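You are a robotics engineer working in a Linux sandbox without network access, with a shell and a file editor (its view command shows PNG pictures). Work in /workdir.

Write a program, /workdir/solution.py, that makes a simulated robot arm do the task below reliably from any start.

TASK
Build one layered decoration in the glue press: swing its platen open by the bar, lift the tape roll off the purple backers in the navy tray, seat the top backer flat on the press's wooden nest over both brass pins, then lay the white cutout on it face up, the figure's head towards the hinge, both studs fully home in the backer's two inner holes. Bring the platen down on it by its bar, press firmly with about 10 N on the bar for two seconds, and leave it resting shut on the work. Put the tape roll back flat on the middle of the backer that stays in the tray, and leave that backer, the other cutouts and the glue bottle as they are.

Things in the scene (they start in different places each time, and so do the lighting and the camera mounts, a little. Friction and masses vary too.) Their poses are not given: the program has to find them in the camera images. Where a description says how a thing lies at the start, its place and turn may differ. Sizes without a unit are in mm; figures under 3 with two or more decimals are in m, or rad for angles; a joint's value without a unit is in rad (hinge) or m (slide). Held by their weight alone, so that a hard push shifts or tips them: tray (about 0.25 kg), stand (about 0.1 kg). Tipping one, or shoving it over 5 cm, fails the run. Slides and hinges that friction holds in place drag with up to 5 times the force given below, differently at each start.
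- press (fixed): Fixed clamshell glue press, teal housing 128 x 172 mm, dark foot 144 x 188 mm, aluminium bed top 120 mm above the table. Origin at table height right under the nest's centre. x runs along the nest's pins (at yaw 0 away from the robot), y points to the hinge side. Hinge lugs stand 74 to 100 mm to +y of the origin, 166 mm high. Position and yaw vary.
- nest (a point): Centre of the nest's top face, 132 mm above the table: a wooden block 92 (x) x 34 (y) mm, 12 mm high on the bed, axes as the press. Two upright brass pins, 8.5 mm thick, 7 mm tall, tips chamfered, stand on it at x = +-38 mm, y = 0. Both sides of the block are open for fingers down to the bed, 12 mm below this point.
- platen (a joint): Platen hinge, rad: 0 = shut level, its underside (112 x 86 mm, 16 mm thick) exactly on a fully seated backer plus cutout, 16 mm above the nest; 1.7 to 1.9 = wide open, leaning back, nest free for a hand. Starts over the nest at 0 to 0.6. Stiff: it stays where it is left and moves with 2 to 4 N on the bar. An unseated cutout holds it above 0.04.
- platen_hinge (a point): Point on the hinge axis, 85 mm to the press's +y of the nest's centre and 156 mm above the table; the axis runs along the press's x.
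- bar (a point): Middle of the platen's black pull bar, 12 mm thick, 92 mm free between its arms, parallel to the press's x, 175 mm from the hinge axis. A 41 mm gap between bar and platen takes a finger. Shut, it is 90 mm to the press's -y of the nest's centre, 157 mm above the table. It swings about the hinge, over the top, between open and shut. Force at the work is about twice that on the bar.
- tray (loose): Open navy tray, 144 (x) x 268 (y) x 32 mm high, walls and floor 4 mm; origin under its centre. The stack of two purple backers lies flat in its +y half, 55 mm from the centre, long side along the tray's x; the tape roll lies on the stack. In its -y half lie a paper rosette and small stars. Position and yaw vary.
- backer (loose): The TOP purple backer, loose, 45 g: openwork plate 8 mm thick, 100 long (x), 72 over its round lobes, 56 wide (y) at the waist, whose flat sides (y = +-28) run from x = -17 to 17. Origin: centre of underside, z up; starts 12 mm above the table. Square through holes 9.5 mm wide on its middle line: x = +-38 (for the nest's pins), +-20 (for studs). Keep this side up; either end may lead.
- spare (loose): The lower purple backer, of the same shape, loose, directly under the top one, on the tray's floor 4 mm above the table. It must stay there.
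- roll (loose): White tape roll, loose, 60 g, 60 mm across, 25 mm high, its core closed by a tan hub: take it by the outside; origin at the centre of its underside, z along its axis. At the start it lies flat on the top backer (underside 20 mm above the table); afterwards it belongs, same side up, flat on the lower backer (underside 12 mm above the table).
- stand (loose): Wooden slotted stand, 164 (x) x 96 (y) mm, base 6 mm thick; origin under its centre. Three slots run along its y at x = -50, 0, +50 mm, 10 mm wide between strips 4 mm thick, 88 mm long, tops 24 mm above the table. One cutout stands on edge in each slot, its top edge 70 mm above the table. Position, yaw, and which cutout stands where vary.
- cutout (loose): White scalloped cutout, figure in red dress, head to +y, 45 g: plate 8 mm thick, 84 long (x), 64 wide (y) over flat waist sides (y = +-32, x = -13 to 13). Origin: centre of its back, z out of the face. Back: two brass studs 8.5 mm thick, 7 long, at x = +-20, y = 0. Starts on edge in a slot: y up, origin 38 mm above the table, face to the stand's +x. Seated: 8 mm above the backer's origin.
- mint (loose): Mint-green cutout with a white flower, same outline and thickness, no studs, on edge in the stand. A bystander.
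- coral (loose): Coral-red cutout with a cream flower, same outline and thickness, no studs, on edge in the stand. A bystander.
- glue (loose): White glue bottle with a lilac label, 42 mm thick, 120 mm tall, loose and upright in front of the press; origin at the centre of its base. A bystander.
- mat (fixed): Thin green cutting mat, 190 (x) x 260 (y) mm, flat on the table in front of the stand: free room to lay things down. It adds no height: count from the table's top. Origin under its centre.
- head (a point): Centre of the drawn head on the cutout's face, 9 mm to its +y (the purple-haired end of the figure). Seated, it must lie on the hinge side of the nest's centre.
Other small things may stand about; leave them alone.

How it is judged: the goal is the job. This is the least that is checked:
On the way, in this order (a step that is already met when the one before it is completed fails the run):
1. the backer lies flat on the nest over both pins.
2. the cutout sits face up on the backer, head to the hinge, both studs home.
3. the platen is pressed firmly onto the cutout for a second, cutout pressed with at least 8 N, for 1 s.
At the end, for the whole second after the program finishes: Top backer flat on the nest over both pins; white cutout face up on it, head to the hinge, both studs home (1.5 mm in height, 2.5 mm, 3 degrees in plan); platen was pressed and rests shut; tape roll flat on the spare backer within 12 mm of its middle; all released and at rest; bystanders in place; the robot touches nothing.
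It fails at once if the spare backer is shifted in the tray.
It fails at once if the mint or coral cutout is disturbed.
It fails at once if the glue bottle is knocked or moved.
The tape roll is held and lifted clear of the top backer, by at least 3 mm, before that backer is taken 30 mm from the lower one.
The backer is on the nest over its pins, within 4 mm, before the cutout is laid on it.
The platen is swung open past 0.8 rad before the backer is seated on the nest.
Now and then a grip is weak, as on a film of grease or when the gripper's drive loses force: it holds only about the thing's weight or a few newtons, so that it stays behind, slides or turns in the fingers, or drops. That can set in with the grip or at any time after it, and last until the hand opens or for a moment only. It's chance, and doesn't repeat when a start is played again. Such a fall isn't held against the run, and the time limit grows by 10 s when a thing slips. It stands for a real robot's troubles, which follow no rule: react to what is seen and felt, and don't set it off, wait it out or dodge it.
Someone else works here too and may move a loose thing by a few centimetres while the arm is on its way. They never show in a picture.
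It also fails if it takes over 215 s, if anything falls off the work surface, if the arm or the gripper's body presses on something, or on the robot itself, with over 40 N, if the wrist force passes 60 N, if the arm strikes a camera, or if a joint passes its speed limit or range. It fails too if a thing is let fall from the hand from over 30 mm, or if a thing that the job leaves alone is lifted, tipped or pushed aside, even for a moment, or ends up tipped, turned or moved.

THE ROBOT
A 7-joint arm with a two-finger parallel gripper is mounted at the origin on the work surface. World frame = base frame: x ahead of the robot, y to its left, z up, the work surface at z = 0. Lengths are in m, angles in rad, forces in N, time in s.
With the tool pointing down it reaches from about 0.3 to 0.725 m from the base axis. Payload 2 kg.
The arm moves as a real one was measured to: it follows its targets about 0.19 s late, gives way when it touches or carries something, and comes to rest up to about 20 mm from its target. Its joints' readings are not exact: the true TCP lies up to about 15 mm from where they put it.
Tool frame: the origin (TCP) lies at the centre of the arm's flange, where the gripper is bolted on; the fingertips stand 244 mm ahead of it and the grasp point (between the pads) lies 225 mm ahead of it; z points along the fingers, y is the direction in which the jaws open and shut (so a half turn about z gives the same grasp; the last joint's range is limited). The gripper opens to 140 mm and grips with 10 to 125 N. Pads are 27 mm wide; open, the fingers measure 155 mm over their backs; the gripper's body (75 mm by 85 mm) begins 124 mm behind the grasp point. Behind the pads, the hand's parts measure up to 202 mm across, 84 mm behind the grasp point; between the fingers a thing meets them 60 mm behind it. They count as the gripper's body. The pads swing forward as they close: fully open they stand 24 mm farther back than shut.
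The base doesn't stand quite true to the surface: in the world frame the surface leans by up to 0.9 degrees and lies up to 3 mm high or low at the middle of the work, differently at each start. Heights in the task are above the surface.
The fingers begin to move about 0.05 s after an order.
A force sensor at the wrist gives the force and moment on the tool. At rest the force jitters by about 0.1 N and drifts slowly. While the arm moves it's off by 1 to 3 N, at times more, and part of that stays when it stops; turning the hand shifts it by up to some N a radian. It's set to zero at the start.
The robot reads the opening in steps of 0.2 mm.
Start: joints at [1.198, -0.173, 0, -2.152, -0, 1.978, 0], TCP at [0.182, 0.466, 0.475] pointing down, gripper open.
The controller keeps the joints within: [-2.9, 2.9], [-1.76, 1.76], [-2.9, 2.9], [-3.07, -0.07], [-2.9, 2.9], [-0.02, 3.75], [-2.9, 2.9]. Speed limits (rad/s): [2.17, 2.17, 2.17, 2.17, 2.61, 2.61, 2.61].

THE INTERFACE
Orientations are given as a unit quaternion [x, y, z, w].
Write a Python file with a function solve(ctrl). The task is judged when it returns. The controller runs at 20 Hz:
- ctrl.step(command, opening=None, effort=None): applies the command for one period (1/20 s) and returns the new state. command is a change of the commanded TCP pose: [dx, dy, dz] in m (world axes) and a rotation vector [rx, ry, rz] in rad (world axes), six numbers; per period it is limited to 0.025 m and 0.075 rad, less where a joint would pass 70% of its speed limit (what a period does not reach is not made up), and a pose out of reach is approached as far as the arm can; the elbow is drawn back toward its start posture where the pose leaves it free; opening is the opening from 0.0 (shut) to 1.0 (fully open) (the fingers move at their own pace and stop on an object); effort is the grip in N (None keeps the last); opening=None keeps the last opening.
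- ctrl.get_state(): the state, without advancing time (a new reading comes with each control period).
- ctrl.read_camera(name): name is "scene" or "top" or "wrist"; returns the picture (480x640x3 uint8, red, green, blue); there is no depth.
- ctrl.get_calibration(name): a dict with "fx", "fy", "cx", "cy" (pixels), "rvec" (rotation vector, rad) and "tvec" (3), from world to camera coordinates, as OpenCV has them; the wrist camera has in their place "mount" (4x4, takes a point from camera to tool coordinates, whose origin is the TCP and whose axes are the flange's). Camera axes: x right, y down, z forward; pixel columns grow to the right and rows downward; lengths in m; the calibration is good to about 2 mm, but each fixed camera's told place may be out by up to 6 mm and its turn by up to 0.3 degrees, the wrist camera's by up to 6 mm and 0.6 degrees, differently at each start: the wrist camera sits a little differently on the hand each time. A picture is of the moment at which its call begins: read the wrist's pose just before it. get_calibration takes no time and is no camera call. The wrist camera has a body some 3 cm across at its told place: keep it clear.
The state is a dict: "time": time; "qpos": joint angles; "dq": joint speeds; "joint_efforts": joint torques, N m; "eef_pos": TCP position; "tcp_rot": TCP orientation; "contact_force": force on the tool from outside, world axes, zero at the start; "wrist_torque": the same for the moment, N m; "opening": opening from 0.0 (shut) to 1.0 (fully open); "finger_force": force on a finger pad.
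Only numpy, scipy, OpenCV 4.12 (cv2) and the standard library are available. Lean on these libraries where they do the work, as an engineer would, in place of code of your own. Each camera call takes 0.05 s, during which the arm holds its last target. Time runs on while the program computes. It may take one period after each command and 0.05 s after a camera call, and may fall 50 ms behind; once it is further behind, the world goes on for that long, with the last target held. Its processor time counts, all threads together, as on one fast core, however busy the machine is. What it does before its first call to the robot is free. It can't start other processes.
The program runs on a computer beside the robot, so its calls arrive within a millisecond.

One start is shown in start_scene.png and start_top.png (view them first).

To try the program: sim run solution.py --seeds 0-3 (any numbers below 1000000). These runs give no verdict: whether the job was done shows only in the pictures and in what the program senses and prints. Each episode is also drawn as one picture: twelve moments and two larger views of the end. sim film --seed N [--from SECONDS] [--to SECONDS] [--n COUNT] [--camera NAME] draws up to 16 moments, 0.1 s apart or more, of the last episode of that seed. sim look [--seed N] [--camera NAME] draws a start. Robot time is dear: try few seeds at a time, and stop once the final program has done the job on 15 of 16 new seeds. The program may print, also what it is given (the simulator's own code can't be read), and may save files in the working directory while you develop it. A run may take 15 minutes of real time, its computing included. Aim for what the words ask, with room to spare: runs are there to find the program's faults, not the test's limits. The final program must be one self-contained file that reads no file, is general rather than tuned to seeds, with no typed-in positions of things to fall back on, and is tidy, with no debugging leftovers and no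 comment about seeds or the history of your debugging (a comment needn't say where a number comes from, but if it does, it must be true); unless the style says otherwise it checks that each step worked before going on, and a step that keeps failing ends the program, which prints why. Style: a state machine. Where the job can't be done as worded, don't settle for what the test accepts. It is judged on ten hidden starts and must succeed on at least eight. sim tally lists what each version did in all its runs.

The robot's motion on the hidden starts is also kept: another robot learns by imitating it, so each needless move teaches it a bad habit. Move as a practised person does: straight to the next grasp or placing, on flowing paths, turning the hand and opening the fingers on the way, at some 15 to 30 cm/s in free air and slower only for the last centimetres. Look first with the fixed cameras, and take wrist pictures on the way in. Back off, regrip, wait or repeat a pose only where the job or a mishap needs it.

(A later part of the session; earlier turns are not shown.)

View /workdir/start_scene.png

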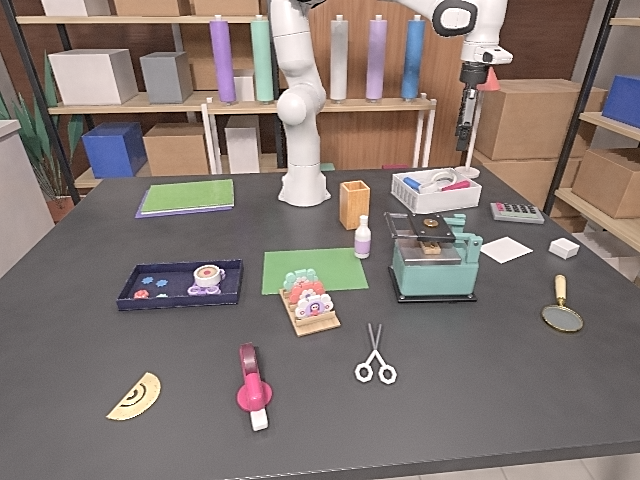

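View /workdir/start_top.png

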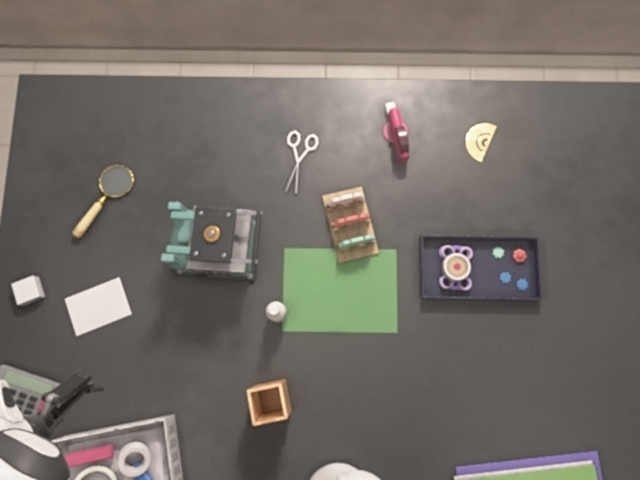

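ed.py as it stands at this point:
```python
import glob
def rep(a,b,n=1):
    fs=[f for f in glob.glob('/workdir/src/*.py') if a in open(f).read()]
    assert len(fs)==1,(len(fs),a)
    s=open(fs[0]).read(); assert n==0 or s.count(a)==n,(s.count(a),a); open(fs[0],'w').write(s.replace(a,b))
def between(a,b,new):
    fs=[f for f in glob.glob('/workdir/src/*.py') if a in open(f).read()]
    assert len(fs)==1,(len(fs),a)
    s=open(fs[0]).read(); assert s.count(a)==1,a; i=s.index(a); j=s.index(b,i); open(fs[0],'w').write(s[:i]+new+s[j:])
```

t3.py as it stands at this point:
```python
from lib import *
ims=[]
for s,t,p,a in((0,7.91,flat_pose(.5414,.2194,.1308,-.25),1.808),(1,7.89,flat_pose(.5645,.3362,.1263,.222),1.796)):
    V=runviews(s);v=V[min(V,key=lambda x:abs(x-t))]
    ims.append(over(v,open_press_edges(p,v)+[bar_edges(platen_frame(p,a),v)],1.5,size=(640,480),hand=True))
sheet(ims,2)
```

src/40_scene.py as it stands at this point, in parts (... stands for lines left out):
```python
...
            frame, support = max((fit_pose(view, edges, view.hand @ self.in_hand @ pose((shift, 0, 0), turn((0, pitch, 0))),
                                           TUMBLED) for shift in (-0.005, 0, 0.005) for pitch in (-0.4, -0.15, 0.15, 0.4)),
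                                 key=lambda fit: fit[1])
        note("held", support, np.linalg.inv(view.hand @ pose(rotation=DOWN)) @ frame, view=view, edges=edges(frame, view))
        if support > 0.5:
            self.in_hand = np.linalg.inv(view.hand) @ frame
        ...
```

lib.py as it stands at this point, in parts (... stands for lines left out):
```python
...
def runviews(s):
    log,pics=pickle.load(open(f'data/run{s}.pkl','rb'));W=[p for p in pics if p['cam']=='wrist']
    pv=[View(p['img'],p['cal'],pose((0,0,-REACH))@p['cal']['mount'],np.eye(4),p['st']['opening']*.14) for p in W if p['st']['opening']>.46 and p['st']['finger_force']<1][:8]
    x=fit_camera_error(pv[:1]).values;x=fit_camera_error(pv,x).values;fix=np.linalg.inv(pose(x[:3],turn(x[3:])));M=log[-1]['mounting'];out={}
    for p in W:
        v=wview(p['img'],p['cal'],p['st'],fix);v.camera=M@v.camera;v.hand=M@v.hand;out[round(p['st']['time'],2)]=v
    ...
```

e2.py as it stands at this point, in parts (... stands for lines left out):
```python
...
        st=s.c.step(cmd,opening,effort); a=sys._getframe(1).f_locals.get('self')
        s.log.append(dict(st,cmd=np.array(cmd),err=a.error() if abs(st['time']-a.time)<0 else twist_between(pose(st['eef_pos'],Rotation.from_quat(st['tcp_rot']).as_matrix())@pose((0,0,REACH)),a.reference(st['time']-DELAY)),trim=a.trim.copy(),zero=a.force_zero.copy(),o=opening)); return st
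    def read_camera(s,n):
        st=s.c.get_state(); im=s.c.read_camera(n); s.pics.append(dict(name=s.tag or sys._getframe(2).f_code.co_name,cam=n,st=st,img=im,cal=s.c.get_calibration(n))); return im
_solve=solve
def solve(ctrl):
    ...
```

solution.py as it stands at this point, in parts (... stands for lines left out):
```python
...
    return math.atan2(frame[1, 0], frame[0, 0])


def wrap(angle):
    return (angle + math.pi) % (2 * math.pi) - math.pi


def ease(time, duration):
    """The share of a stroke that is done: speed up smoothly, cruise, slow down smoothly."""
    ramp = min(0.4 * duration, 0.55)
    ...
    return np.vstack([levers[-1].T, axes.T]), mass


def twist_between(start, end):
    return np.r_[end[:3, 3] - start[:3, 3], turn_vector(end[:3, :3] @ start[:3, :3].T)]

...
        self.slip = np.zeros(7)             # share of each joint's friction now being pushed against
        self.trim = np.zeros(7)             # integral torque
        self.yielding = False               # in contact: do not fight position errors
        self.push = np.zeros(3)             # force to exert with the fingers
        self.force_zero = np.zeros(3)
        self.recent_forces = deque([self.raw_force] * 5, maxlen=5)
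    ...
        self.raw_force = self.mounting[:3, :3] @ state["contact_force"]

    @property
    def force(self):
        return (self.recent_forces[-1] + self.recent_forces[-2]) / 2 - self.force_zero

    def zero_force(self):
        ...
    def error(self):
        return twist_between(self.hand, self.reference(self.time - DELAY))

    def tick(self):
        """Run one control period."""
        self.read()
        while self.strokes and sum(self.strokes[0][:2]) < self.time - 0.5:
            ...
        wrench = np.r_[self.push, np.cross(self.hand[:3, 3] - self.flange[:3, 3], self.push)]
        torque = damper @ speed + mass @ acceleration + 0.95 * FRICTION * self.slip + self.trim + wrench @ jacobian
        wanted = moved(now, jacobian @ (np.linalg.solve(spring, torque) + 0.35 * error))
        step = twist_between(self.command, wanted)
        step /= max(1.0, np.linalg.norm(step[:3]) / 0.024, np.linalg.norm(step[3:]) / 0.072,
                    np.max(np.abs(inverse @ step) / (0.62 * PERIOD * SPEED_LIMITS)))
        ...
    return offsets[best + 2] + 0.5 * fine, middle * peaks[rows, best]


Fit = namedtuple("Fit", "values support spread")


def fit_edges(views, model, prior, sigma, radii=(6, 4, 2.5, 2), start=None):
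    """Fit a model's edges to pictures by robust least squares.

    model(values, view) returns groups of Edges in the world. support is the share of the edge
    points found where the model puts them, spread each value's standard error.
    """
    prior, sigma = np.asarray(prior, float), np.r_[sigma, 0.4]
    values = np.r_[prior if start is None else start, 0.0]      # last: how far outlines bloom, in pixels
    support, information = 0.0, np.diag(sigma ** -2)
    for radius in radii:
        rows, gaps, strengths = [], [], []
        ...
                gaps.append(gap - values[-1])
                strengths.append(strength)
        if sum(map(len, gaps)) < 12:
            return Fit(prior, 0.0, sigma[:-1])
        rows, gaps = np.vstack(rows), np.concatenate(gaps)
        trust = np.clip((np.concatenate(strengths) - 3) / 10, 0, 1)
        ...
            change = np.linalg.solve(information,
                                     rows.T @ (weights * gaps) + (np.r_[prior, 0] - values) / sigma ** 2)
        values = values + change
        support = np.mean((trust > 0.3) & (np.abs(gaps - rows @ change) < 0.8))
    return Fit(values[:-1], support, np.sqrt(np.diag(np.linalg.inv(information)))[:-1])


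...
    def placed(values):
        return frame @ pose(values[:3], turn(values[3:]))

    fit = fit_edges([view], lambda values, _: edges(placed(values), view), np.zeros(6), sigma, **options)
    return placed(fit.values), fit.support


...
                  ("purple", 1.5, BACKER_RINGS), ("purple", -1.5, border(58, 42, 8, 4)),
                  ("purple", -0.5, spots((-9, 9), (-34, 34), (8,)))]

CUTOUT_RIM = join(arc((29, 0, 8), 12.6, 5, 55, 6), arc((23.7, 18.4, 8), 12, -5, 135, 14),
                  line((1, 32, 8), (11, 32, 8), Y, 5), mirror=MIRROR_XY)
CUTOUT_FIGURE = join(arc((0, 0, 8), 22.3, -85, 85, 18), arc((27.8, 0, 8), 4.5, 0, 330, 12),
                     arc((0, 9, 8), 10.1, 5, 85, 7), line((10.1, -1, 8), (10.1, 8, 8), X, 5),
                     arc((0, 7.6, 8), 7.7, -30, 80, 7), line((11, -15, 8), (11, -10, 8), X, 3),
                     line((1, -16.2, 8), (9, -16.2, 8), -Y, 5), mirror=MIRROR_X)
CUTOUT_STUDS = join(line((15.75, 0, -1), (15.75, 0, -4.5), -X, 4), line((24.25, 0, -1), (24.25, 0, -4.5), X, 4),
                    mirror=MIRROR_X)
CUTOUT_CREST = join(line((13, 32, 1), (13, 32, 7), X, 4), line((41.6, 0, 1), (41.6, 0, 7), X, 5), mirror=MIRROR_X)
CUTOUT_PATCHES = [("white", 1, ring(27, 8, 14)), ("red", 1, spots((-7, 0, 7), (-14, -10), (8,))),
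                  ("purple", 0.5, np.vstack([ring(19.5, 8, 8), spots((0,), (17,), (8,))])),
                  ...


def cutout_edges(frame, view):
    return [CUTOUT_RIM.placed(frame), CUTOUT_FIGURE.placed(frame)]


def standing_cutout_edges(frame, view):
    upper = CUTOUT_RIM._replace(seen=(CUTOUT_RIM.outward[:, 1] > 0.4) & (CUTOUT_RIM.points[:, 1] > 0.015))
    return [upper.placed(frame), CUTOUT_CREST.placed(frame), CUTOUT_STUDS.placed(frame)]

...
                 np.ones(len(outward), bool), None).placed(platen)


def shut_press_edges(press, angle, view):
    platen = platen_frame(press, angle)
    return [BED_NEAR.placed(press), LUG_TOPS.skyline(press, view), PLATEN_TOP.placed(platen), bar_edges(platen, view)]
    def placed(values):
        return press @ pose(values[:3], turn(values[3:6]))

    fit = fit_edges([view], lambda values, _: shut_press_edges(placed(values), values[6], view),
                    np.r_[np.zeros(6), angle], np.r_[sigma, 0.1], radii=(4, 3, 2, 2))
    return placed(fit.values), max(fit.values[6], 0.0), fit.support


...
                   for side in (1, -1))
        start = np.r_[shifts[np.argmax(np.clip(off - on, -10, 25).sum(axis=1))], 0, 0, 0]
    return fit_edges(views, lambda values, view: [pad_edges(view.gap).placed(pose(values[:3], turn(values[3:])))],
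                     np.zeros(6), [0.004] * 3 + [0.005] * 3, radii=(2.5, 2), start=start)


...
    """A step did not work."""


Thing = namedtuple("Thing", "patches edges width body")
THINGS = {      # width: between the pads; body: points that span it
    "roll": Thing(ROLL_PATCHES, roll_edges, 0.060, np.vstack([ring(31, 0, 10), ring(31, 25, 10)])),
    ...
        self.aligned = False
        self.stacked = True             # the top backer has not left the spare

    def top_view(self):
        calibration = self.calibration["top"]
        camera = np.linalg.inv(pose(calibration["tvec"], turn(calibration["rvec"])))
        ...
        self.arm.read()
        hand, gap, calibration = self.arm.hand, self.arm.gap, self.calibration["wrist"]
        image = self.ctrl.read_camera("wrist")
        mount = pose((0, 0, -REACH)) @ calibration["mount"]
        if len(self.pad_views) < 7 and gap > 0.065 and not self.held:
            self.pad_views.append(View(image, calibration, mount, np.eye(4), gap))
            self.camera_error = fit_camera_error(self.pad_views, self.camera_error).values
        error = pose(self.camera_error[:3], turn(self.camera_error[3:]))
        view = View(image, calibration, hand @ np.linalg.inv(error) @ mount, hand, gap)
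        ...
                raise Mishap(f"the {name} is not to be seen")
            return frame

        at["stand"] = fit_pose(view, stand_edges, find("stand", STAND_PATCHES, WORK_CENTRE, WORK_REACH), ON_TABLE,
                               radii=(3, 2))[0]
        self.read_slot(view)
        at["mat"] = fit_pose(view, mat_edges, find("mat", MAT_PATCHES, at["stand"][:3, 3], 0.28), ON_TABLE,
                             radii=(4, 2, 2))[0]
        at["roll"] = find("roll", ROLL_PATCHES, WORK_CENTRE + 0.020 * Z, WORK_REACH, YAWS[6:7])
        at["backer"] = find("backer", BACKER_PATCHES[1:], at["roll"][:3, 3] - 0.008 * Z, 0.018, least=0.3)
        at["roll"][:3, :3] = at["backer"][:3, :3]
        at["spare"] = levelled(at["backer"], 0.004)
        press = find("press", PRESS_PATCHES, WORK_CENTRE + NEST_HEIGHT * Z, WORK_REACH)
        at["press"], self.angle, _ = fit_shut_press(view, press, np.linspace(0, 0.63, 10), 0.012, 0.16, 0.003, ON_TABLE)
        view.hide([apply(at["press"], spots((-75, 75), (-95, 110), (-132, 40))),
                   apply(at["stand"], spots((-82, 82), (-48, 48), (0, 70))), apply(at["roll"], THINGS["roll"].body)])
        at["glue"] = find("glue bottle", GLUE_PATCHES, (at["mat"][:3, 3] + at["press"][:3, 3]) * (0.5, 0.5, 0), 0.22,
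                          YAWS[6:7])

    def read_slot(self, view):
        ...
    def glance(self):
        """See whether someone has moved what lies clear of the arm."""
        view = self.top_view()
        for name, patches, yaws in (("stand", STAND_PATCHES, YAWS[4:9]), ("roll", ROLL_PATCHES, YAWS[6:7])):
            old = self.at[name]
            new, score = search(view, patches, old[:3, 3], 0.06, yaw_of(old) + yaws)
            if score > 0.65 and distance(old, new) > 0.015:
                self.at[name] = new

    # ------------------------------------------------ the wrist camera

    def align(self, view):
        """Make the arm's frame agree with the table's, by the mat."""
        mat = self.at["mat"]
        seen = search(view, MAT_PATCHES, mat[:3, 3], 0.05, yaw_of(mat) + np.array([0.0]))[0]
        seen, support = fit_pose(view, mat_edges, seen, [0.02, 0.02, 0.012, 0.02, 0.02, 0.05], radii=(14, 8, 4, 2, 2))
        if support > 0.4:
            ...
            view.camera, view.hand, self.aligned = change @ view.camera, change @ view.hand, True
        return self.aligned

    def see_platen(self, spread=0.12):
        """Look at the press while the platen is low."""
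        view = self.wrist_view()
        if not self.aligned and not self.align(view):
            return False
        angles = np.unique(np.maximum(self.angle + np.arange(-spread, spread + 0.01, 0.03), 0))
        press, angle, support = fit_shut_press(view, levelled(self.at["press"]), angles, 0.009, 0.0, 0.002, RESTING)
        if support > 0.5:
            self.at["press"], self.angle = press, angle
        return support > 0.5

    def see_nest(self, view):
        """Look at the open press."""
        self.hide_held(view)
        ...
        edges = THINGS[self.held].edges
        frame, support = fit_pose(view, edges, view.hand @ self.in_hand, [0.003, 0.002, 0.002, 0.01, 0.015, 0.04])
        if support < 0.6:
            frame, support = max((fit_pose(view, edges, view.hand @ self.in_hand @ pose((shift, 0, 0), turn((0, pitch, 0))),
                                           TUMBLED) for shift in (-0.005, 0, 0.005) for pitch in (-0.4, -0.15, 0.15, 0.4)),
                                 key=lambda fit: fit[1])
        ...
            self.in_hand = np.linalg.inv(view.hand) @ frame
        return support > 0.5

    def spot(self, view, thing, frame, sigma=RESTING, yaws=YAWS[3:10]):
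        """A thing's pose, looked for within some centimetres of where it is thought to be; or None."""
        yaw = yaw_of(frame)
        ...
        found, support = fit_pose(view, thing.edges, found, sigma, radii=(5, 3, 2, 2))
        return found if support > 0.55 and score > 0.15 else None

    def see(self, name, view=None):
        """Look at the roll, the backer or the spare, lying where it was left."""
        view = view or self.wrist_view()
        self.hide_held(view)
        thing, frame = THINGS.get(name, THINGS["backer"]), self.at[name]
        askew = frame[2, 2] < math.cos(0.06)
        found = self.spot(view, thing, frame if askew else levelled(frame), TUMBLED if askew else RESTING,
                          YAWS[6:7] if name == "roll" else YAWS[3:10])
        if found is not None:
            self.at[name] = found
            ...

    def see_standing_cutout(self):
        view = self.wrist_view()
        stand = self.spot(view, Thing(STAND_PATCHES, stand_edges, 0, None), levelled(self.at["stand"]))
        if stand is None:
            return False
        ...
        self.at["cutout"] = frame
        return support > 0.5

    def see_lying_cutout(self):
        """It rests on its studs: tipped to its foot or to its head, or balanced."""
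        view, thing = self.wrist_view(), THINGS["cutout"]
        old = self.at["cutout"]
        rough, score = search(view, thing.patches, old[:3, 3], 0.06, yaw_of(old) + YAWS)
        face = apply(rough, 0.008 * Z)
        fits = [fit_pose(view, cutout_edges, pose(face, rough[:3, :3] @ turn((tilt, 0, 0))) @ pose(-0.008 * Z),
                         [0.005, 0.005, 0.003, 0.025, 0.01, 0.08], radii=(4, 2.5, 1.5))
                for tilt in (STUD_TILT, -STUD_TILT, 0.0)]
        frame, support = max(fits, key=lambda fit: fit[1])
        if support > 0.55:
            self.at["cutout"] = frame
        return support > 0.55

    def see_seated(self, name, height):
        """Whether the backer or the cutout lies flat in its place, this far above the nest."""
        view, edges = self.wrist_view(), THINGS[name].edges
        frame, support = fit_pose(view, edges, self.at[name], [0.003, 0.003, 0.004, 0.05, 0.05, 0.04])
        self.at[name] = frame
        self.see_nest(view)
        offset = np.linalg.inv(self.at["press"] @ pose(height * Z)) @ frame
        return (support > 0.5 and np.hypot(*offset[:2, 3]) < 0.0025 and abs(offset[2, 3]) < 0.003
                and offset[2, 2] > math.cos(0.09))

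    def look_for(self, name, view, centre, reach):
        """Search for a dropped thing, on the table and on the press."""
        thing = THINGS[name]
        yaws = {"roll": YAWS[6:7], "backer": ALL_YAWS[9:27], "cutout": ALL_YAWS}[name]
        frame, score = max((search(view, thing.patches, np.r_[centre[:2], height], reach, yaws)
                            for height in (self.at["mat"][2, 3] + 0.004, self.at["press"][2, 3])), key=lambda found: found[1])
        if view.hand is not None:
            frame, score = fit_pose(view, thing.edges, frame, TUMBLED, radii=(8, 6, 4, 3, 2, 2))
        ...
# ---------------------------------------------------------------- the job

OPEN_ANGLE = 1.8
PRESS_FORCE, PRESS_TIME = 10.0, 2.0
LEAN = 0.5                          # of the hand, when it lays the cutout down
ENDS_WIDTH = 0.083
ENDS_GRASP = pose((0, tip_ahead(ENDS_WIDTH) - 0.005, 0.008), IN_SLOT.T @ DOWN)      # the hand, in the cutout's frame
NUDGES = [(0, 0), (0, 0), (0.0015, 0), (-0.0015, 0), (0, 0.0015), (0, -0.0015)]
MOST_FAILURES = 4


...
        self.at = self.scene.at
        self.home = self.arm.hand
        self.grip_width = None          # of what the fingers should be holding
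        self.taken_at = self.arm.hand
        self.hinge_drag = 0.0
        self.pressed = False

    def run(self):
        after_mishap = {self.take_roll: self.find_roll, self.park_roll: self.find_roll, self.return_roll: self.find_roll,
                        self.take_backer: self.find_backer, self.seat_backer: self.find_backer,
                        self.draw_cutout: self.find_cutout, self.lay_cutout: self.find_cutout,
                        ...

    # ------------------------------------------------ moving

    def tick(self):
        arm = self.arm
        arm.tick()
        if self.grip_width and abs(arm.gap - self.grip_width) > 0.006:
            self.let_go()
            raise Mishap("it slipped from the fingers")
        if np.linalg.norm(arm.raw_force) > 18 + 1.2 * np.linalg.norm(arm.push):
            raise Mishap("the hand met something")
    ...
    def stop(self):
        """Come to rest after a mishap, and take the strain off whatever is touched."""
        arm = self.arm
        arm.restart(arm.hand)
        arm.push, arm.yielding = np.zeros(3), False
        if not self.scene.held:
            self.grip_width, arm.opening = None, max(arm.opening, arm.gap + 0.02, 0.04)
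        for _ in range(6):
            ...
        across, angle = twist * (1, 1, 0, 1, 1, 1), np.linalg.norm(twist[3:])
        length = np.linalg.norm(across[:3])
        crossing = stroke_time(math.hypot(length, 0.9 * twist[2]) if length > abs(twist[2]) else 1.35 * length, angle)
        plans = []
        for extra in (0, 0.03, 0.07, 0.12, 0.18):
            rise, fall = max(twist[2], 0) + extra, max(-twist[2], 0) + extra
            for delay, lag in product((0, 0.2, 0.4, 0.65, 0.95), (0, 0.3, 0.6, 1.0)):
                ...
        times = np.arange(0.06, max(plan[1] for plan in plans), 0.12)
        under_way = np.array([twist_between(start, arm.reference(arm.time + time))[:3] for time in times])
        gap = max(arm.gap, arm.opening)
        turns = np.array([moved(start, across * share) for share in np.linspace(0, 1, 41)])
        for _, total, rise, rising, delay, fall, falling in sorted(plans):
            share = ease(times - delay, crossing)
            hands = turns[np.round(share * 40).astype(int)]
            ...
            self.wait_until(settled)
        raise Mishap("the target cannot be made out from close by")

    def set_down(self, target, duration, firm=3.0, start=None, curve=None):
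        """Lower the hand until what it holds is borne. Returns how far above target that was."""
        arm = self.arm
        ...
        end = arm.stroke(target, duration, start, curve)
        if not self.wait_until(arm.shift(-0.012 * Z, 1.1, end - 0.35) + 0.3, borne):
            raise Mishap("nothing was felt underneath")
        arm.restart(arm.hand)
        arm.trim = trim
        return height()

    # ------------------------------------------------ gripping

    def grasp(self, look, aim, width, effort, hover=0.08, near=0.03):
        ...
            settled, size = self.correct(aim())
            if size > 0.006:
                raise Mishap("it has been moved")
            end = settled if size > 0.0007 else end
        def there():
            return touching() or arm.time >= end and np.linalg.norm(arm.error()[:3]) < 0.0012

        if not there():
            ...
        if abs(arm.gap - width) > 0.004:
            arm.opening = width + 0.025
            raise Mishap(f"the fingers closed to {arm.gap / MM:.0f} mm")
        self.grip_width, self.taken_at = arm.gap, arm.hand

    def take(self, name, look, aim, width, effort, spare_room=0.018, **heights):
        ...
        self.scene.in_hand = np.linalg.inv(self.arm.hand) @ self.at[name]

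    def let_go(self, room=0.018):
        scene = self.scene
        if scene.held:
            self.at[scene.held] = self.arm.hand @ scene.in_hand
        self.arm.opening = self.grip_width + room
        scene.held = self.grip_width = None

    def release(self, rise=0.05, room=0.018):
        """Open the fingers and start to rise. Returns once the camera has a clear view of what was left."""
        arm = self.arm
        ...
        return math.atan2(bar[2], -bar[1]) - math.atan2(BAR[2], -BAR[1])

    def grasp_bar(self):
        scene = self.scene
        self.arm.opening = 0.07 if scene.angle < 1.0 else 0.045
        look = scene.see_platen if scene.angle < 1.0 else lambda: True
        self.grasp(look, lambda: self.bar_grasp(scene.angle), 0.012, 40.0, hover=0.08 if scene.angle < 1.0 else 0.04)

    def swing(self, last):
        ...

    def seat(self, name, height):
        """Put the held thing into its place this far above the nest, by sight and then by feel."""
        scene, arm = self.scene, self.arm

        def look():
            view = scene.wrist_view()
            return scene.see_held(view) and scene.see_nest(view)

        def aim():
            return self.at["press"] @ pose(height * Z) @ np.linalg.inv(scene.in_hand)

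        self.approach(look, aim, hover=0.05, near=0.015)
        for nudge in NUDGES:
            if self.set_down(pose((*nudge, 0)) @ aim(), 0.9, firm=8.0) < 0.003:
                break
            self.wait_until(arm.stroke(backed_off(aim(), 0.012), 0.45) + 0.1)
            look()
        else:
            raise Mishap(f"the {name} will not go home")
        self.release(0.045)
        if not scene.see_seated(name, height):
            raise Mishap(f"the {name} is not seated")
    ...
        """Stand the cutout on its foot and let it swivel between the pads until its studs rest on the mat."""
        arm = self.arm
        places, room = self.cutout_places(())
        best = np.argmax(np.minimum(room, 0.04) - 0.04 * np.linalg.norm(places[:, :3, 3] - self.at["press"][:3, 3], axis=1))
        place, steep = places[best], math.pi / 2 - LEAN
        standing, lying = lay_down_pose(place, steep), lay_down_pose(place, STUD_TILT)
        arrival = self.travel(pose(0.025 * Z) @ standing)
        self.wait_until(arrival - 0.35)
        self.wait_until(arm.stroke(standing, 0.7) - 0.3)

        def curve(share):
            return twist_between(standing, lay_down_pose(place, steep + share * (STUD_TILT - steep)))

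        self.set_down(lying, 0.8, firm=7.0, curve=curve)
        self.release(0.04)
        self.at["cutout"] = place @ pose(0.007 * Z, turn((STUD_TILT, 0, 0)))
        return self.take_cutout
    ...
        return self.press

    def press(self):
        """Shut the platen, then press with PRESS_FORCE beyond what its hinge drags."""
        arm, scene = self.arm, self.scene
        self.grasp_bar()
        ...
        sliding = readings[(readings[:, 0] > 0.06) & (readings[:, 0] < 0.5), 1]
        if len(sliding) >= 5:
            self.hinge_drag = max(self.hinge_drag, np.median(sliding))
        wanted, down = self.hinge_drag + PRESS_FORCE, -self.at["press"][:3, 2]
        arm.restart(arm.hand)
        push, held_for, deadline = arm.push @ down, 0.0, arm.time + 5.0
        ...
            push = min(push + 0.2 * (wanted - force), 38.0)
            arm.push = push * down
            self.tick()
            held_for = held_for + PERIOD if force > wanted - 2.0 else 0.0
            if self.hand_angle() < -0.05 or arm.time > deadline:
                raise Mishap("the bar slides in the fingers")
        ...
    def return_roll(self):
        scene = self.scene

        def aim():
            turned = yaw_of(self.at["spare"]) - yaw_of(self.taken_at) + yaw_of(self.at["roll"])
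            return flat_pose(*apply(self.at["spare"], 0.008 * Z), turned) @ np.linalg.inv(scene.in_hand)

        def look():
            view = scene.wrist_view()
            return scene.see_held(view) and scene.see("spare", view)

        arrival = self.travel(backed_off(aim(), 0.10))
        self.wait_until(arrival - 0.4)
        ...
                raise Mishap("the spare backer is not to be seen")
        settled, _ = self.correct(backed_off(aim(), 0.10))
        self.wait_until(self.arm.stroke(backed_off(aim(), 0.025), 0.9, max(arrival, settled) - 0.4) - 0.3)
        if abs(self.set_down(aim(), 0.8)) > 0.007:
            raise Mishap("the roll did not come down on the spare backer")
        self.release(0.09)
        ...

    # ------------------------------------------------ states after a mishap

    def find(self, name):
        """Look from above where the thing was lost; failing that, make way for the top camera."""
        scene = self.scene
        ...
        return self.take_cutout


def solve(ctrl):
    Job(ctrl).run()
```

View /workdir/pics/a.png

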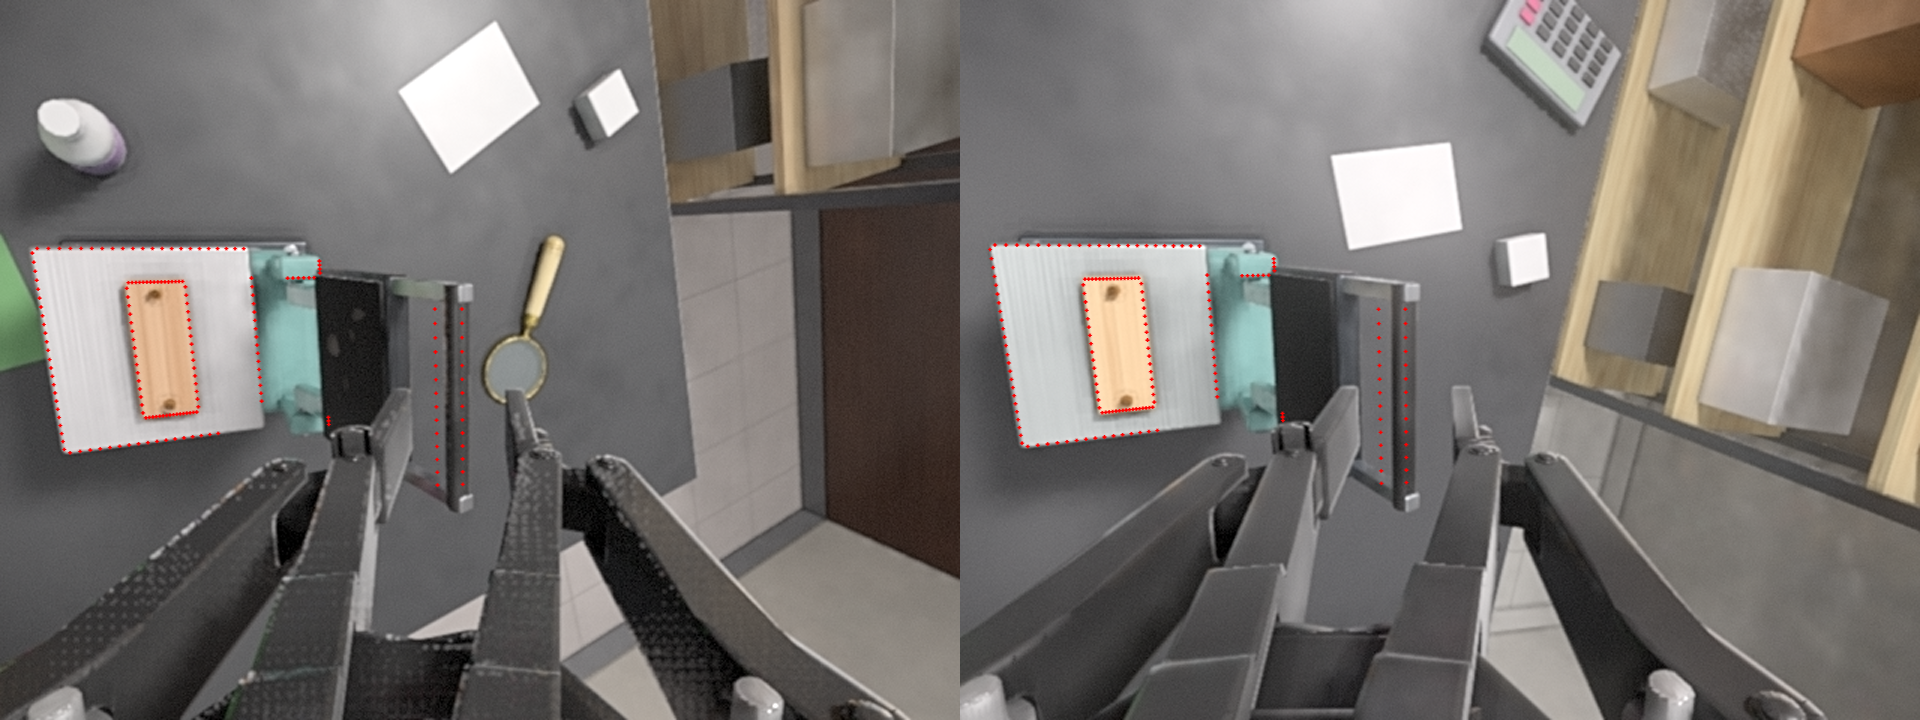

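```bash
cd /workdir && cp -r src src_v2 && cat > p1.py <<'E'
from ed import *
# ---- arm
between('    def tick(self):\n        """Run one','        step = twist_between(self.command','''    def joint_travel(self, hands):
        """The least time in which the joints, at full speed, could run evenly through these poses."""
        q, slowest = np.array(self.state["qpos"]), 0.0
        flanges = np.linalg.inv(self.mounting) @ hands @ pose((0, 0, -REACH))
        for start, end in zip(flanges, flanges[1:]):
            change = damped_inverse(arm_model(q)[0]) @ twist_between(start, end)
            q, slowest = q + change, max(slowest, np.max(np.abs(change) / SPEED_LIMITS))
        return slowest * (len(hands) - 1)

    def tick(self, lead=0.0):
        """Run one control period. lead sends the command that much ahead, to bridge a pause."""
        self.read()
        while self.strokes and sum(self.strokes[0][:2]) < self.time - 0.5:
            self.base = moved(self.base, self.strokes.pop(0)[2](1.0))
        if self.floating:
            self.base = pose(-self.error()[2] * Z) @ self.base
        due, before, now, after = (self.reference(self.time + dt) @ pose((0, 0, -REACH))
                                   for dt in (-DELAY, lead - PERIOD, lead + PERIOD, lead + 3 * PERIOD))
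        q = np.asarray(self.state["qpos"])
        jacobian, mass = arm_model(q)
        to_table = np.kron(np.eye(2), self.mounting[:3, :3])
        jacobian = to_table @ jacobian
        inverse = damped_inverse(jacobian)
        spring = np.diag(JOINT_SPRING) + jacobian.T * TOOL_SPRING @ jacobian
        damper = np.diag(JOINT_DAMPER) + jacobian.T * TOOL_DAMPER @ jacobian
        first, second = (inverse @ twist_between(a, b) / (2 * PERIOD) for a, b in ((before, now), (now, after)))
        speed, acceleration = (first + second) / 2, (second - first) / (2 * PERIOD)
        drift = (inverse @ jacobian - np.eye(7)) @ (ELBOW_PULL * q)
        error = inverse @ twist_between(self.flange, due)
        speed_error = inverse @ (twist_between(due, before) / (DELAY + lead - PERIOD) - jacobian @ self.state["dq"])
        if self.yielding:
            error[:] = speed_error[:] = 0
        self.slip = np.clip(self.slip + (speed + drift + 2.6 * error) * PERIOD / 0.0015, -1, 1)
        trim_rate = 4.0 / (1 + speed @ speed / 0.12)
        self.trim = np.clip(self.trim + trim_rate * PERIOD * spring @ np.clip(error, -0.01, 0.01), -6, 6)
        wrench = np.r_[self.push, np.cross(self.hand[:3, 3] - self.flange[:3, 3], self.push)]
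        torque = damper @ speed + mass @ acceleration + 0.92 * FRICTION * self.slip + self.trim + wrench @ jacobian
        wanted = moved(now, jacobian @ (np.linalg.solve(spring, torque) + 0.42 * error + 0.07 * speed_error))
''')
rep('def twist_between(start','''def damped_inverse(jacobian):
    return jacobian.T @ np.linalg.inv(jacobian @ jacobian.T + 1e-3 * np.eye(6))


def twist_between(start''')
rep('''        self.push = np.zeros(3)             # force''','''        self.floating = False               # in contact: hold the path, but let the height be what it is
        self.push = np.zeros(3)             # force''')
rep('''def wrap(angle):
    return (angle + math.pi) % (2 * math.pi) - math.pi


''','')
rep('''    @property
    def force(self):''','''    def relax(self):
        """Stay where the hand is, pushing on nothing."""
        self.restart(self.hand)
        self.push, self.yielding, self.floating = np.zeros(3), False, False

    @property
    def force(self):''')
# ---- vision
rep('Fit = namedtuple("Fit", "values support spread")\n\n\n','')
rep('''in the world. support is the share of the edge
    points found where the model puts them, spread each value's standard error.''','''in the world. Returns the values and their support:
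    the share of the edge points found where the model puts them, marked down if few are in sight.''')
rep('support, information = 0.0, np.diag(sigma ** -2)','support = 0.0')
rep('return Fit(prior, 0.0, sigma[:-1])','return prior, 0.0')
rep('''support = np.mean((trust > 0.3) & (np.abs(gaps - rows @ change) < 0.8))
    return Fit(values[:-1], support, np.sqrt(np.diag(np.linalg.inv(information)))[:-1])''','''support = np.sum((trust > 0.3) & (np.abs(gaps - rows @ change) < 0.8)) / (len(gaps) + 5)
    return values[:-1], support''')
rep('''    fit = fit_edges([view], lambda values, _: edges(placed(values), view), np.zeros(6), sigma, **options)
    return placed(fit.values), fit.support''','''    best, support = fit_edges([view], lambda values, _: edges(placed(values), view), np.zeros(6), sigma, **options)
    return placed(best), support


def best_of(results):
    """The best of some (pose, score) pairs."""
    return max(results, key=lambda result: result[1])''')
rep('''    fit = fit_edges([view], lambda values, _: shut_press_edges(placed(values), values[6], view),
                    np.r_[np.zeros(6), angle], np.r_[sigma, 0.1], radii=(4, 3, 2, 2))
    return placed(fit.values), max(fit.values[6], 0.0), fit.support''','''    best, support = fit_edges([view], lambda values, _: shut_press_edges(placed(values), values[6], view),
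                              np.r_[np.zeros(6), angle], np.r_[sigma, 0.1], radii=(4, 3, 2, 2))
    return placed(best), max(best[6], 0.0), support''')
rep('radii=(2.5, 2), start=start)','radii=(2.5, 2), start=start)[0]')
rep('self.camera_error).values','self.camera_error)')
between('CUTOUT_RIM = ','CUTOUT_STUDS','''CUTOUT_RIM = join(arc((29, 0, 8), 12.95, 5, 55, 6), arc((23.9, 18.6, 8), 11.9, -5, 135, 14),
                  line((1, 32.1, 8), (11, 32.1, 8), Y, 5), mirror=MIRROR_XY)
CUTOUT_FIGURE = join(arc((0, 0, 8), 22.1, -85, 85, 18), arc((28.05, 0, 8), 4.5, 0, 330, 12),
                     arc((0, 8.9, 8), 10.35, 5, 85, 7), line((10.35, -1, 8), (10.35, 8, 8), X, 5),
                     arc((0, 7.5, 8), 7.8, -30, 80, 7), line((10.9, -15, 8), (10.9, -10, 8), X, 3),
                     line((1, -16.05, 8), (9, -16.05, 8), -Y, 5), mirror=MIRROR_X)
''')
rep('return [CUTOUT_RIM.placed(frame), CUTOUT_FIGURE','return [CUTOUT_RIM.skyline(frame, view), CUTOUT_FIGURE')
rep('line((41.6, 0, 1), (41.6, 0, 7), X, 5)','line((41.9, 0, 1), (41.9, 0, 7), X, 5)')
rep('''def shut_press_edges''','''def bar_score(view, platen):
    """How much the picture shows a dark bar between light ends here."""
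    bar = bar_edges(platen, view)
    inside, outside = (sample(view.image, view.project(bar.points + side * 0.0025 * bar.outward)).mean(axis=1)
                       for side in (-1, 1))
    sides = (np.clip(outside - inside, -10, 20) * view.shows(view.project(bar.points))).reshape(2, -1).mean(axis=1)
    ends = sample(view.votes("light"), view.project(apply(platen, BAR + spots((-49, 49), (-3, 0, 3), (0,)))))
    return sides.min() / 20 + 0.5 * ends.mean()


def shut_press_edges''')
# ---- scene
between('    def top_view(self)','        mount = pose((0, 0, -REACH))','''    def picture(self, camera):
        """The arm gets no command while a picture is taken, so it is sent a little ahead first."""
        self.arm.tick(lead=PERIOD / 2)
        return self.ctrl.read_camera(camera)

    def top_view(self):
        calibration = self.calibration["top"]
        return View(self.picture("top"), calibration, np.linalg.inv(pose(calibration["tvec"], turn(calibration["rvec"]))))

    def wrist_view(self):
        """Take a wrist picture. The first few also serve to find the camera's place on the hand."""
        image, calibration = self.picture("wrist"), self.calibration["wrist"]
        hand, gap = self.arm.hand, self.arm.gap
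''')
rep('''        at["stand"] = fit_pose(view, stand_edges, find("stand", STAND_PATCHES, WORK_CENTRE, WORK_REACH), ON_TABLE,
                               radii=(3, 2))[0]
''','''        stand = find("stand", STAND_PATCHES, WORK_CENTRE, WORK_REACH)
        at["stand"] = best_of(fit_pose(view, stand_edges, stand @ twin, ON_TABLE, radii=(3, 2)) for twin in STAND.twins)[0]
''')
between('Thing = namedtuple','YAWS = np','''# yaws: how it may have turned; body: points that span it; twins: shifts after which its colours look much the same
Thing = namedtuple("Thing", "patches edges yaws body twins", defaults=[[np.eye(4)]])
YAWS = np.linspace(-0.6, 0.6, 13)
NO_YAW, SMALL_YAWS = YAWS[6:7], YAWS[3:10]
THINGS = {
    "roll": Thing(ROLL_PATCHES, roll_edges, NO_YAW, np.vstack([ring(31, 0, 10), ring(31, 25, 10)])),
    "backer": Thing(BACKER_PATCHES, backer_edges, SMALL_YAWS, spots((-51, 0, 51), (-37, 0, 37), (0, 8))),
    "cutout": Thing(CUTOUT_PATCHES, cutout_edges, YAWS, spots((-43, 0, 43), (-33, 0, 33), (-7, 8))),
}
STAND = Thing(STAND_PATCHES, stand_edges, SMALL_YAWS, spots((-82, 82), (-48, 48), (0, 70)),
              [pose(x * MM * X) for x in SLOTS])
#Y''')
rep('#YYAWS = np.linspace(-0.6, 0.6, 13)\n','')
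rep('apply(at["stand"], spots((-82, 82), (-48, 48), (0, 70)))','apply(at["stand"], STAND.body)')
rep('WORK_REACH, YAWS[6:7])','WORK_REACH, NO_YAW)')
rep('                          YAWS[6:7])\n','                          NO_YAW)\n')
between('        for name, patches, yaws in (("stand"','    # ------------------------------------------------ the wrist','''        for name, thing in (("stand", STAND), ("roll", THINGS["roll"])):
            old = self.at[name]
            new, score = search(view, thing.patches, old[:3, 3], 0.04, yaw_of(old) + thing.yaws)
            if score > 0.7 and distance(old, new) > 0.015:
                self.at[name] = new

''')
rep('yaw_of(mat) + np.array([0.0])','yaw_of(mat) + NO_YAW')
rep('def see_platen(self, spread=0.12):','def see_platen(self):')
rep('np.arange(-spread, spread + 0.01, 0.03)','np.linspace(-0.12, 0.12, 9)')
rep('''    def see_nest(self''','''    def see_bar(self):
        """Look for the bar all along its arc."""
        view = self.wrist_view()
        angle, score = best_of((angle, bar_score(view, platen_frame(self.at["press"], angle)))
                               for angle in np.arange(max(self.angle - 0.6, 0), min(self.angle + 0.6, 1.95), 0.008))
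        note("bar", score, angle, view=view, edges=[bar_edges(platen_frame(self.at["press"], angle), view)])
        if score > 0.3:
            self.angle = angle
        return score > 0.3

    def see_nest(self''')
between('            frame, support = max((fit_pose(view, edges, view.hand @ self.in_hand @','        note("held"','''            guesses = (view.hand @ self.in_hand @ pose(shift * X, turn(pitch * Y))
                       for shift in (-0.005, 0, 0.005) for pitch in (-0.4, -0.15, 0.15, 0.4))
            frame, support = best_of([(frame, support), *(fit_pose(view, edges, guess, TUMBLED) for guess in guesses)])
''')
between('    def spot(self','    def see(self','''    def spot(self, view, thing, frame, sigma=RESTING):
        """A thing's pose, where it is thought to be or within some centimetres of that; or None."""
        found, support = fit_pose(view, thing.edges, frame, sigma, radii=(7, 4, 2, 2))
        if support < 0.75:
            yaw = yaw_of(frame)
            rough, _ = search(view, thing.patches, frame[:3, 3], 0.06, yaw + thing.yaws, turn(-yaw * Z) @ frame[:3, :3])
            found, support = best_of([(found, support), *(fit_pose(view, thing.edges, rough @ twin, sigma, radii=(6, 3, 2, 2))
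                                                          for twin in thing.twins)])
            note("searched")
        note("spot", support, found, view=view, edges=thing.edges(found, view))
        return found if support > 0.58 else None

''')
rep('''TUMBLED if askew else RESTING,
                          YAWS[6:7] if name == "roll" else YAWS[3:10])''','TUMBLED if askew else RESTING)')
rep('Thing(STAND_PATCHES, stand_edges, 0, None)','STAND')
between('    def see_lying_cutout','    def see_seated','''    def see_lying_cutout(self):
        """It rests on its studs: tipped to its foot or to its head, or balanced."""
        view, old = self.wrist_view(), self.at["cutout"]
        sigma = [0.005, 0.005, 0.004, 0.025, 0.02, 0.08]
        frame, support = fit_pose(view, cutout_edges, old, sigma)
        if support < 0.8:
            rough, _ = search(view, CUTOUT_PATCHES, old[:3, 3], 0.06, yaw_of(old) + YAWS)
            rough = pose(apply(rough, 0.008 * Z), rough[:3, :3])
            guesses = (rough @ pose(rotation=turn(tilt * X)) @ pose(-0.008 * Z) for tilt in (STUD_TILT, -STUD_TILT, 0))
            frame, support = best_of([(frame, support), *(fit_pose(view, cutout_edges, guess, sigma) for guess in guesses)])
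            note("searched")
        note("lying", support, frame, view=view, edges=cutout_edges(frame, view))
        if support > 0.55:
            self.at["cutout"] = frame
        return support > 0.55

''')
rep('offset[2, 2] > math.cos(0.09)','offset[2, 2] > math.cos(0.055)')
rep('{"roll": YAWS[6:7],','{"roll": NO_YAW,')
rep('''        frame, score = max((search(view, thing.patches, np.r_[centre[:2], height], reach, yaws)
                            for height in (self.at["mat"][2, 3] + 0.004, self.at["press"][2, 3])), key=lambda found: found[1])''','''        frame, score = best_of(search(view, thing.patches, np.r_[centre[:2], height], reach, yaws)
                               for height in (self.at["mat"][2, 3] + 0.008, self.at["press"][2, 3] + 0.004))''')
# ---- task
rep('NUDGES = [(0, 0), (0, 0), (0.0015, 0), (-0.0015, 0), (0, 0.0015), (0, -0.0015)]\n','')
rep('PRESS_FORCE, PRESS_TIME = 10.0, 2.0','PRESS_FORCE, PRESS_TIME = 10.0, 2.0\nFREE_DRAG = 2.0                     # of a hinge that runs freely, at the bar')
rep('''        self.taken_at = self.arm.hand\n''','')
rep('self.grip_width, self.taken_at = arm.gap, arm.hand','self.grip_width = arm.gap')
rep('''        after_mishap = {self.take_roll''','''        after_mishap = {self.open_platen: self.find_bar, self.press: self.find_bar,
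                        self.take_roll''')
rep('''            self.let_go()
            raise Mishap("it slipped''','''            self.lose()
            raise Mishap("it slipped''')
rep('''        arm.restart(arm.hand)
        arm.push, arm.yielding = np.zeros(3), False
''','''        arm.relax()
''')
rep('''        plans = []
''','''        turns = np.array([moved(start, across * share) for share in np.linspace(0, 1, 41)])
        crossing = max(crossing, 0.55 + arm.joint_travel(turns[::5]) / 0.55)
        plans = []
''')
rep('''        turns = np.array([moved(start, across * share) for share in np.linspace(0, 1, 41)])
        for _, total''','''        for _, total''')
between('    def set_down(self','    # ------------------------------------------------ gripping','''    def set_down(self, target, duration):
        """Lower the hand until what it holds is borne. Returns how far above target that was."""
        arm = self.arm
        arm.zero_force()
        trims = deque([arm.trim], maxlen=4)

        def borne():
            trims.append(arm.trim)
            return arm.force[2] > 2.5

        end = arm.stroke(target, duration)
        if not self.wait_until(arm.shift(-0.012 * Z, 1.1, end - 0.35) + 0.3, borne):
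            raise Mishap("nothing was felt underneath")
        arm.restart(arm.hand)
        arm.trim = trims[0]
        note("down", (twist_between(target, arm.hand) * 1000).round(1), arm.force.round(1))
        return arm.hand[2, 3] - target[2, 3]

    def feel_home(self, target):
        """Bear down lightly, circling outwards if pins and holes do not meet at once; then push home."""
        arm = self.arm

        def spiral(share):
            angle = 7 * math.pi * share
            return 0.0025 * share * np.array([math.cos(angle), math.sin(angle), 0, 0, 0, 0])

        def entered():
            return arm.hand[2, 3] - target[2, 3] < 0.0045

        if not entered():
            arm.push, arm.floating = -3.5 * Z, True
            centred = arm.stroke(pose((arm.goal[2, 3] - target[2, 3]) * Z) @ target, 0.3)
            if not self.wait_until(arm.stroke(moved(arm.goal, spiral(1.0)), 4.5, centred, spiral), entered):
                raise Mishap("pins and holes do not meet")
            note("entered", (twist_between(target, arm.hand) * 1000).round(1))
        arm.yielding = True
        for force in (3, 4, 5, 7, 8, 8, 8):
            arm.restart(arm.hand)
            arm.push = -force * Z
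            self.tick()
            if arm.hand[2, 3] < target[2, 3] - 0.005:
                break
        note("home", (twist_between(target, arm.hand) * 1000).round(1), arm.force.round(1))
        arm.relax()

''')
rep('''            end = settled if size > 0.0007 else end
''','''            end = settled if size > 0.0007 else end

''')
rep('''    def release(self''','''    def lose(self):
        """Let go of a thing that has slipped: it has stayed behind, or lies somewhere below the hand."""
        name = self.scene.held
        taken_from = self.at.get(name)
        self.let_go()
        if name:
            if np.linalg.norm(self.at[name][:2, 3] - taken_from[:2, 3]) < 0.02:
                self.at[name] = taken_from
            else:
                self.at[name] = levelled(self.at[name], self.at["mat"][2, 3])

    def release(self''')
rep('''        self.arm.opening = 0.07 if scene.angle < 1.0 else 0.045
        look = scene.see_platen if scene.angle < 1.0 else lambda: True
        self.grasp(look, lambda: self.bar_grasp(scene.angle), 0.012, 40.0, hover=0.08 if scene.angle < 1.0 else 0.04)''','''        low = scene.angle < 0.7
        self.arm.opening = 0.07 if low else 0.045
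        self.grasp(scene.see_platen if low else lambda: True, lambda: self.bar_grasp(scene.angle), 0.012, 55.0,
                   hover=0.08 if low else 0.04)''')
between('        self.approach(look, aim, hover=0.05, near=0.015)','        self.release(0.045)','''        arrival = self.approach(look, aim, hover=0.05, near=0.013)
        self.wait_until(arrival + 0.25)
        look()
        self.set_down(aim(), 0.9)
        self.feel_home(aim())
''')
rep('''        scene, arm = self.scene, self.arm

        def look():''','''        scene = self.scene

        def look():''')
between('        self.wait_until(arm.stroke(standing, 0.7)','        self.release(0.04)','''        arm.effort = 10.0
        self.set_down(standing, 0.8)
        arm.push, arm.floating = -6.0 * Z, True
        self.wait_until(arm.shift((lying - standing)[:3, 3] * (1, 1, 0), 0.8) + 0.1)
        note("laid", (twist_between(lying, arm.hand) * 1000).round(1), arm.force.round(1))
        arm.relax()
''')
rep('''        best = np.argmax(np.minimum(room, 0.04) - 0.04 * np.linalg.norm(places[:, :3, 3] - self.at["press"][:3, 3], axis=1))
        place, steep = places[best], math.pi / 2 - LEAN
''','''        effort = np.linalg.norm(places[:, :3, 3] - self.at["press"][:3, 3], axis=1) + 0.3 * places[:, 1, 0]
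        best = np.argmax(np.minimum(room, 0.03) - 0.04 * effort)
        place, steep = places[best], math.pi / 2 - LEAN
''')
rep('"""Shut the platen, then press with PRESS_FORCE beyond what its hinge drags."""','"""Shut the platen, then press; harder by as much as its hinge drags more than a free one."""')
rep('wanted, down = self.hinge_drag + PRESS_FORCE,','wanted, down = PRESS_FORCE + self.hinge_drag - FREE_DRAG,')
rep('self.hinge_drag = 0.0','self.hinge_drag = FREE_DRAG')
rep('force > wanted - 2.0','force > wanted - 1.5')
between('        def aim():\n            turned','        if abs(self.set_down(aim()','''        def aim():
            return flat_pose(*apply(self.at["spare"], 0.008 * Z), yaw_of(self.at["spare"])) @ np.linalg.inv(scene.in_hand)

        def look():
            view = scene.wrist_view()
            return scene.see_held(view) and scene.see("spare", view)

        self.approach(look, aim, hover=0.09, near=0.025)
''')
between('    def find(self, name)','def solve(ctrl)','''    def find_bar(self):
        self.arm.opening = 0.07
        self.wait_until(self.arm.stroke(backed_off(self.arm.hand, 0.06), 0.7) + 0.1)
        if not self.scene.see_bar():
            raise Mishap("the bar is not to be seen")
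        return self.press if "cutout" in self.at else self.open_platen

    def hover_over(self, name):
        x, y, z = self.at[name][:3, 3]
        hand = pose((x, y, max(z + 0.08, 0.12)), DOWN)
        while self.scene.clearance(hand, self.arm.opening) < 0.012:
            hand = pose(0.02 * Z) @ hand
        self.wait_until(self.travel(hand) + 0.1)

    def find(self, name):
        """Look from above where the thing was lost; failing that, make way for the top camera."""
        scene = self.scene
        if not scene.look_for(name, scene.wrist_view(), self.at[name][:3, 3], 0.15):
            self.wait_until(self.travel(self.home))
            scene.look_for(name, scene.top_view(), WORK_CENTRE, WORK_REACH)
            raise Mishap(f"the {name} does not lie right side up where it was lost")

    def find_roll(self):
        self.hover_over("roll")
        self.find("roll")
        return self.take_roll

    def find_backer(self):
        self.hover_over("backer")
        self.find("backer")
        return self.take_backer

    def find_cutout(self):
        self.hover_over("cutout")
        if abs(self.at["cutout"][2, 2]) < 0.5 and self.scene.see_standing_cutout():
            return self.draw_cutout
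        self.find("cutout")
        return self.take_cutout


''')
E
python3 p1.py && sed -i "s/x=fit_camera_error(pv\[:1\]).values;x=fit_camera_error(pv,x).values/x=fit_camera_error(pv[:1]);x=fit_camera_error(pv,x)/" lib.py && sed -i 's/sys._getframe(2).f_code.co_name/sys._getframe(3).f_code.co_name/' rec.txt && cat > t3.py <<'E'
from lib import *
import time
for s,t,p,a in((0,7.91,flat_pose(.5414,.2194,.1308,-.25),1.808),(1,7.89,flat_pose(.5645,.3362,.1263,.222),1.796),(0,1.91,flat_pose(.5446,.2178,.130,-.245),.5),(0,2.76,flat_pose(.5446,.2178,.129,-.245),.5),(1,2.7,flat_pose(.5665,.3379,.1267,.223),.41),(0,49.01,flat_pose(.5452,.2212,.1274,-.239),0)):
    V=runviews(s);v=V[min(V,key=lambda x:abs(x-t))];A=np.arange(max(a-.6,0),min(a+.6,1.95),.008);t0=time.time()
    S=np.array([bar_score(v,platen_frame(p,x)) for x in A]);print(a,A[S.argmax()].round(3),S.max().round(2),S[abs(A-A[S.argmax()])>.05].max().round(2),time.time()-t0)
V=runviews(1)
sc=Scene.__new__(Scene)
for t in V:
    if 26<t<29:
        for d in ((0,0),(.03,0),(-.04,0.02),(0,-.04)):
            t0=time.time();sc.spot(V[t],STAND,flat_pose(.6475+d[0],.034+d[1],0.002,.244));print(t,time.time()-t0)
E
python3 t3.py
```

```text
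1.808 1.84 0.99 0.49 0.05538058280944824
1.796 1.836 0.89 0.46 0.0535426139831543
0.5 0.784 0.23 0.23 0.07372617721557617
0.5 0.496 0.54 0.36 0.07137227058410645
0.41 0.408 0.67 0.35 0.06820917129516602
0 0.352 0.1 -0.04 0.04444074630737305
  0.00 searched 
  0.00 spot 0.697 [647.3 34.1 7.9 | -0.000 -0.001 0.244]
26.79 0.05364656448364258
  0.00 searched 
  0.00 spot 0.684 [647.3 34.1 8.0 | -0.000 -0.001 0.245]
26.79 0.046749114990234375
  0.00 searched 
  0.00 spot 0.684 [647.3 34.1 7.9 | -0.000 -0.001 0.244]
26.79 0.05951428413391113
  0.00 searched 
  0.00 spot 0.697 [647.3 34.1 7.9 | -0.000 -0.001 0.244]
26.79 0.05753445625305176
  0.00 spot 0.921 [648.0 34.0 -2.9 | -0.000 -0.001 0.245]
27.49 0.009783267974853516
  0.00 spot 0.764 [677.4 41.3 -2.6 | 0.000 -0.000 0.246]
27.49 0.01243901252746582
  0.00 searched 
  0.00 spot 0.919 [648.0 34.0 -2.7 | -0.000 -0.001 0.245]
27.49 0.06020832061767578
  0.00 searched 
  0.00 spot 0.919 [648.0 34.0 -2.7 | -0.000 -0.001 0.245]
27.49 0.0639653205871582
  0.00 spot 0.883 [647.8 34.3 -3.2 | 0.000 -0.001 0.246]
27.84 0.010673761367797852
  0.00 searched 
  0.00 spot 0.709 [667.6 39.3 -2.8 | 0.000 -0.000 0.247]
27.84 0.06819820404052734
  0.00 searched 
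  0.00 spot 0.883 [647.8 34.3 -3.0 | -0.000 -0.001 0.247]
27.84 0.06973910331726074
  0.00 searched 
  0.00 spot 0.883 [647.7 34.4 -2.9 | -0.000 -0.001 0.247]
27.84 0.07055115699768066
  0.00 spot 0.900 [647.9 34.3 -3.4 | 0.000 -0.000 0.245]
28.19 0.013500690460205078
  0.00 searched 
  0.00 spot 0.691 [667.8 39.3 -3.0 | 0.000 -0.000 0.246]
28.19 0.07100224494934082
  0.00 searched 
  0.00 spot 0.900 [647.9 34.4 -3.1 | 0.000 -0.001 0.246]
28.19 0.07193136215209961
  0.00 searched 
  0.00 spot 0.691 [667.8 39.3 -3.0 | 0.000 -0.000 0.246]
28.19 0.0630333423614502
```

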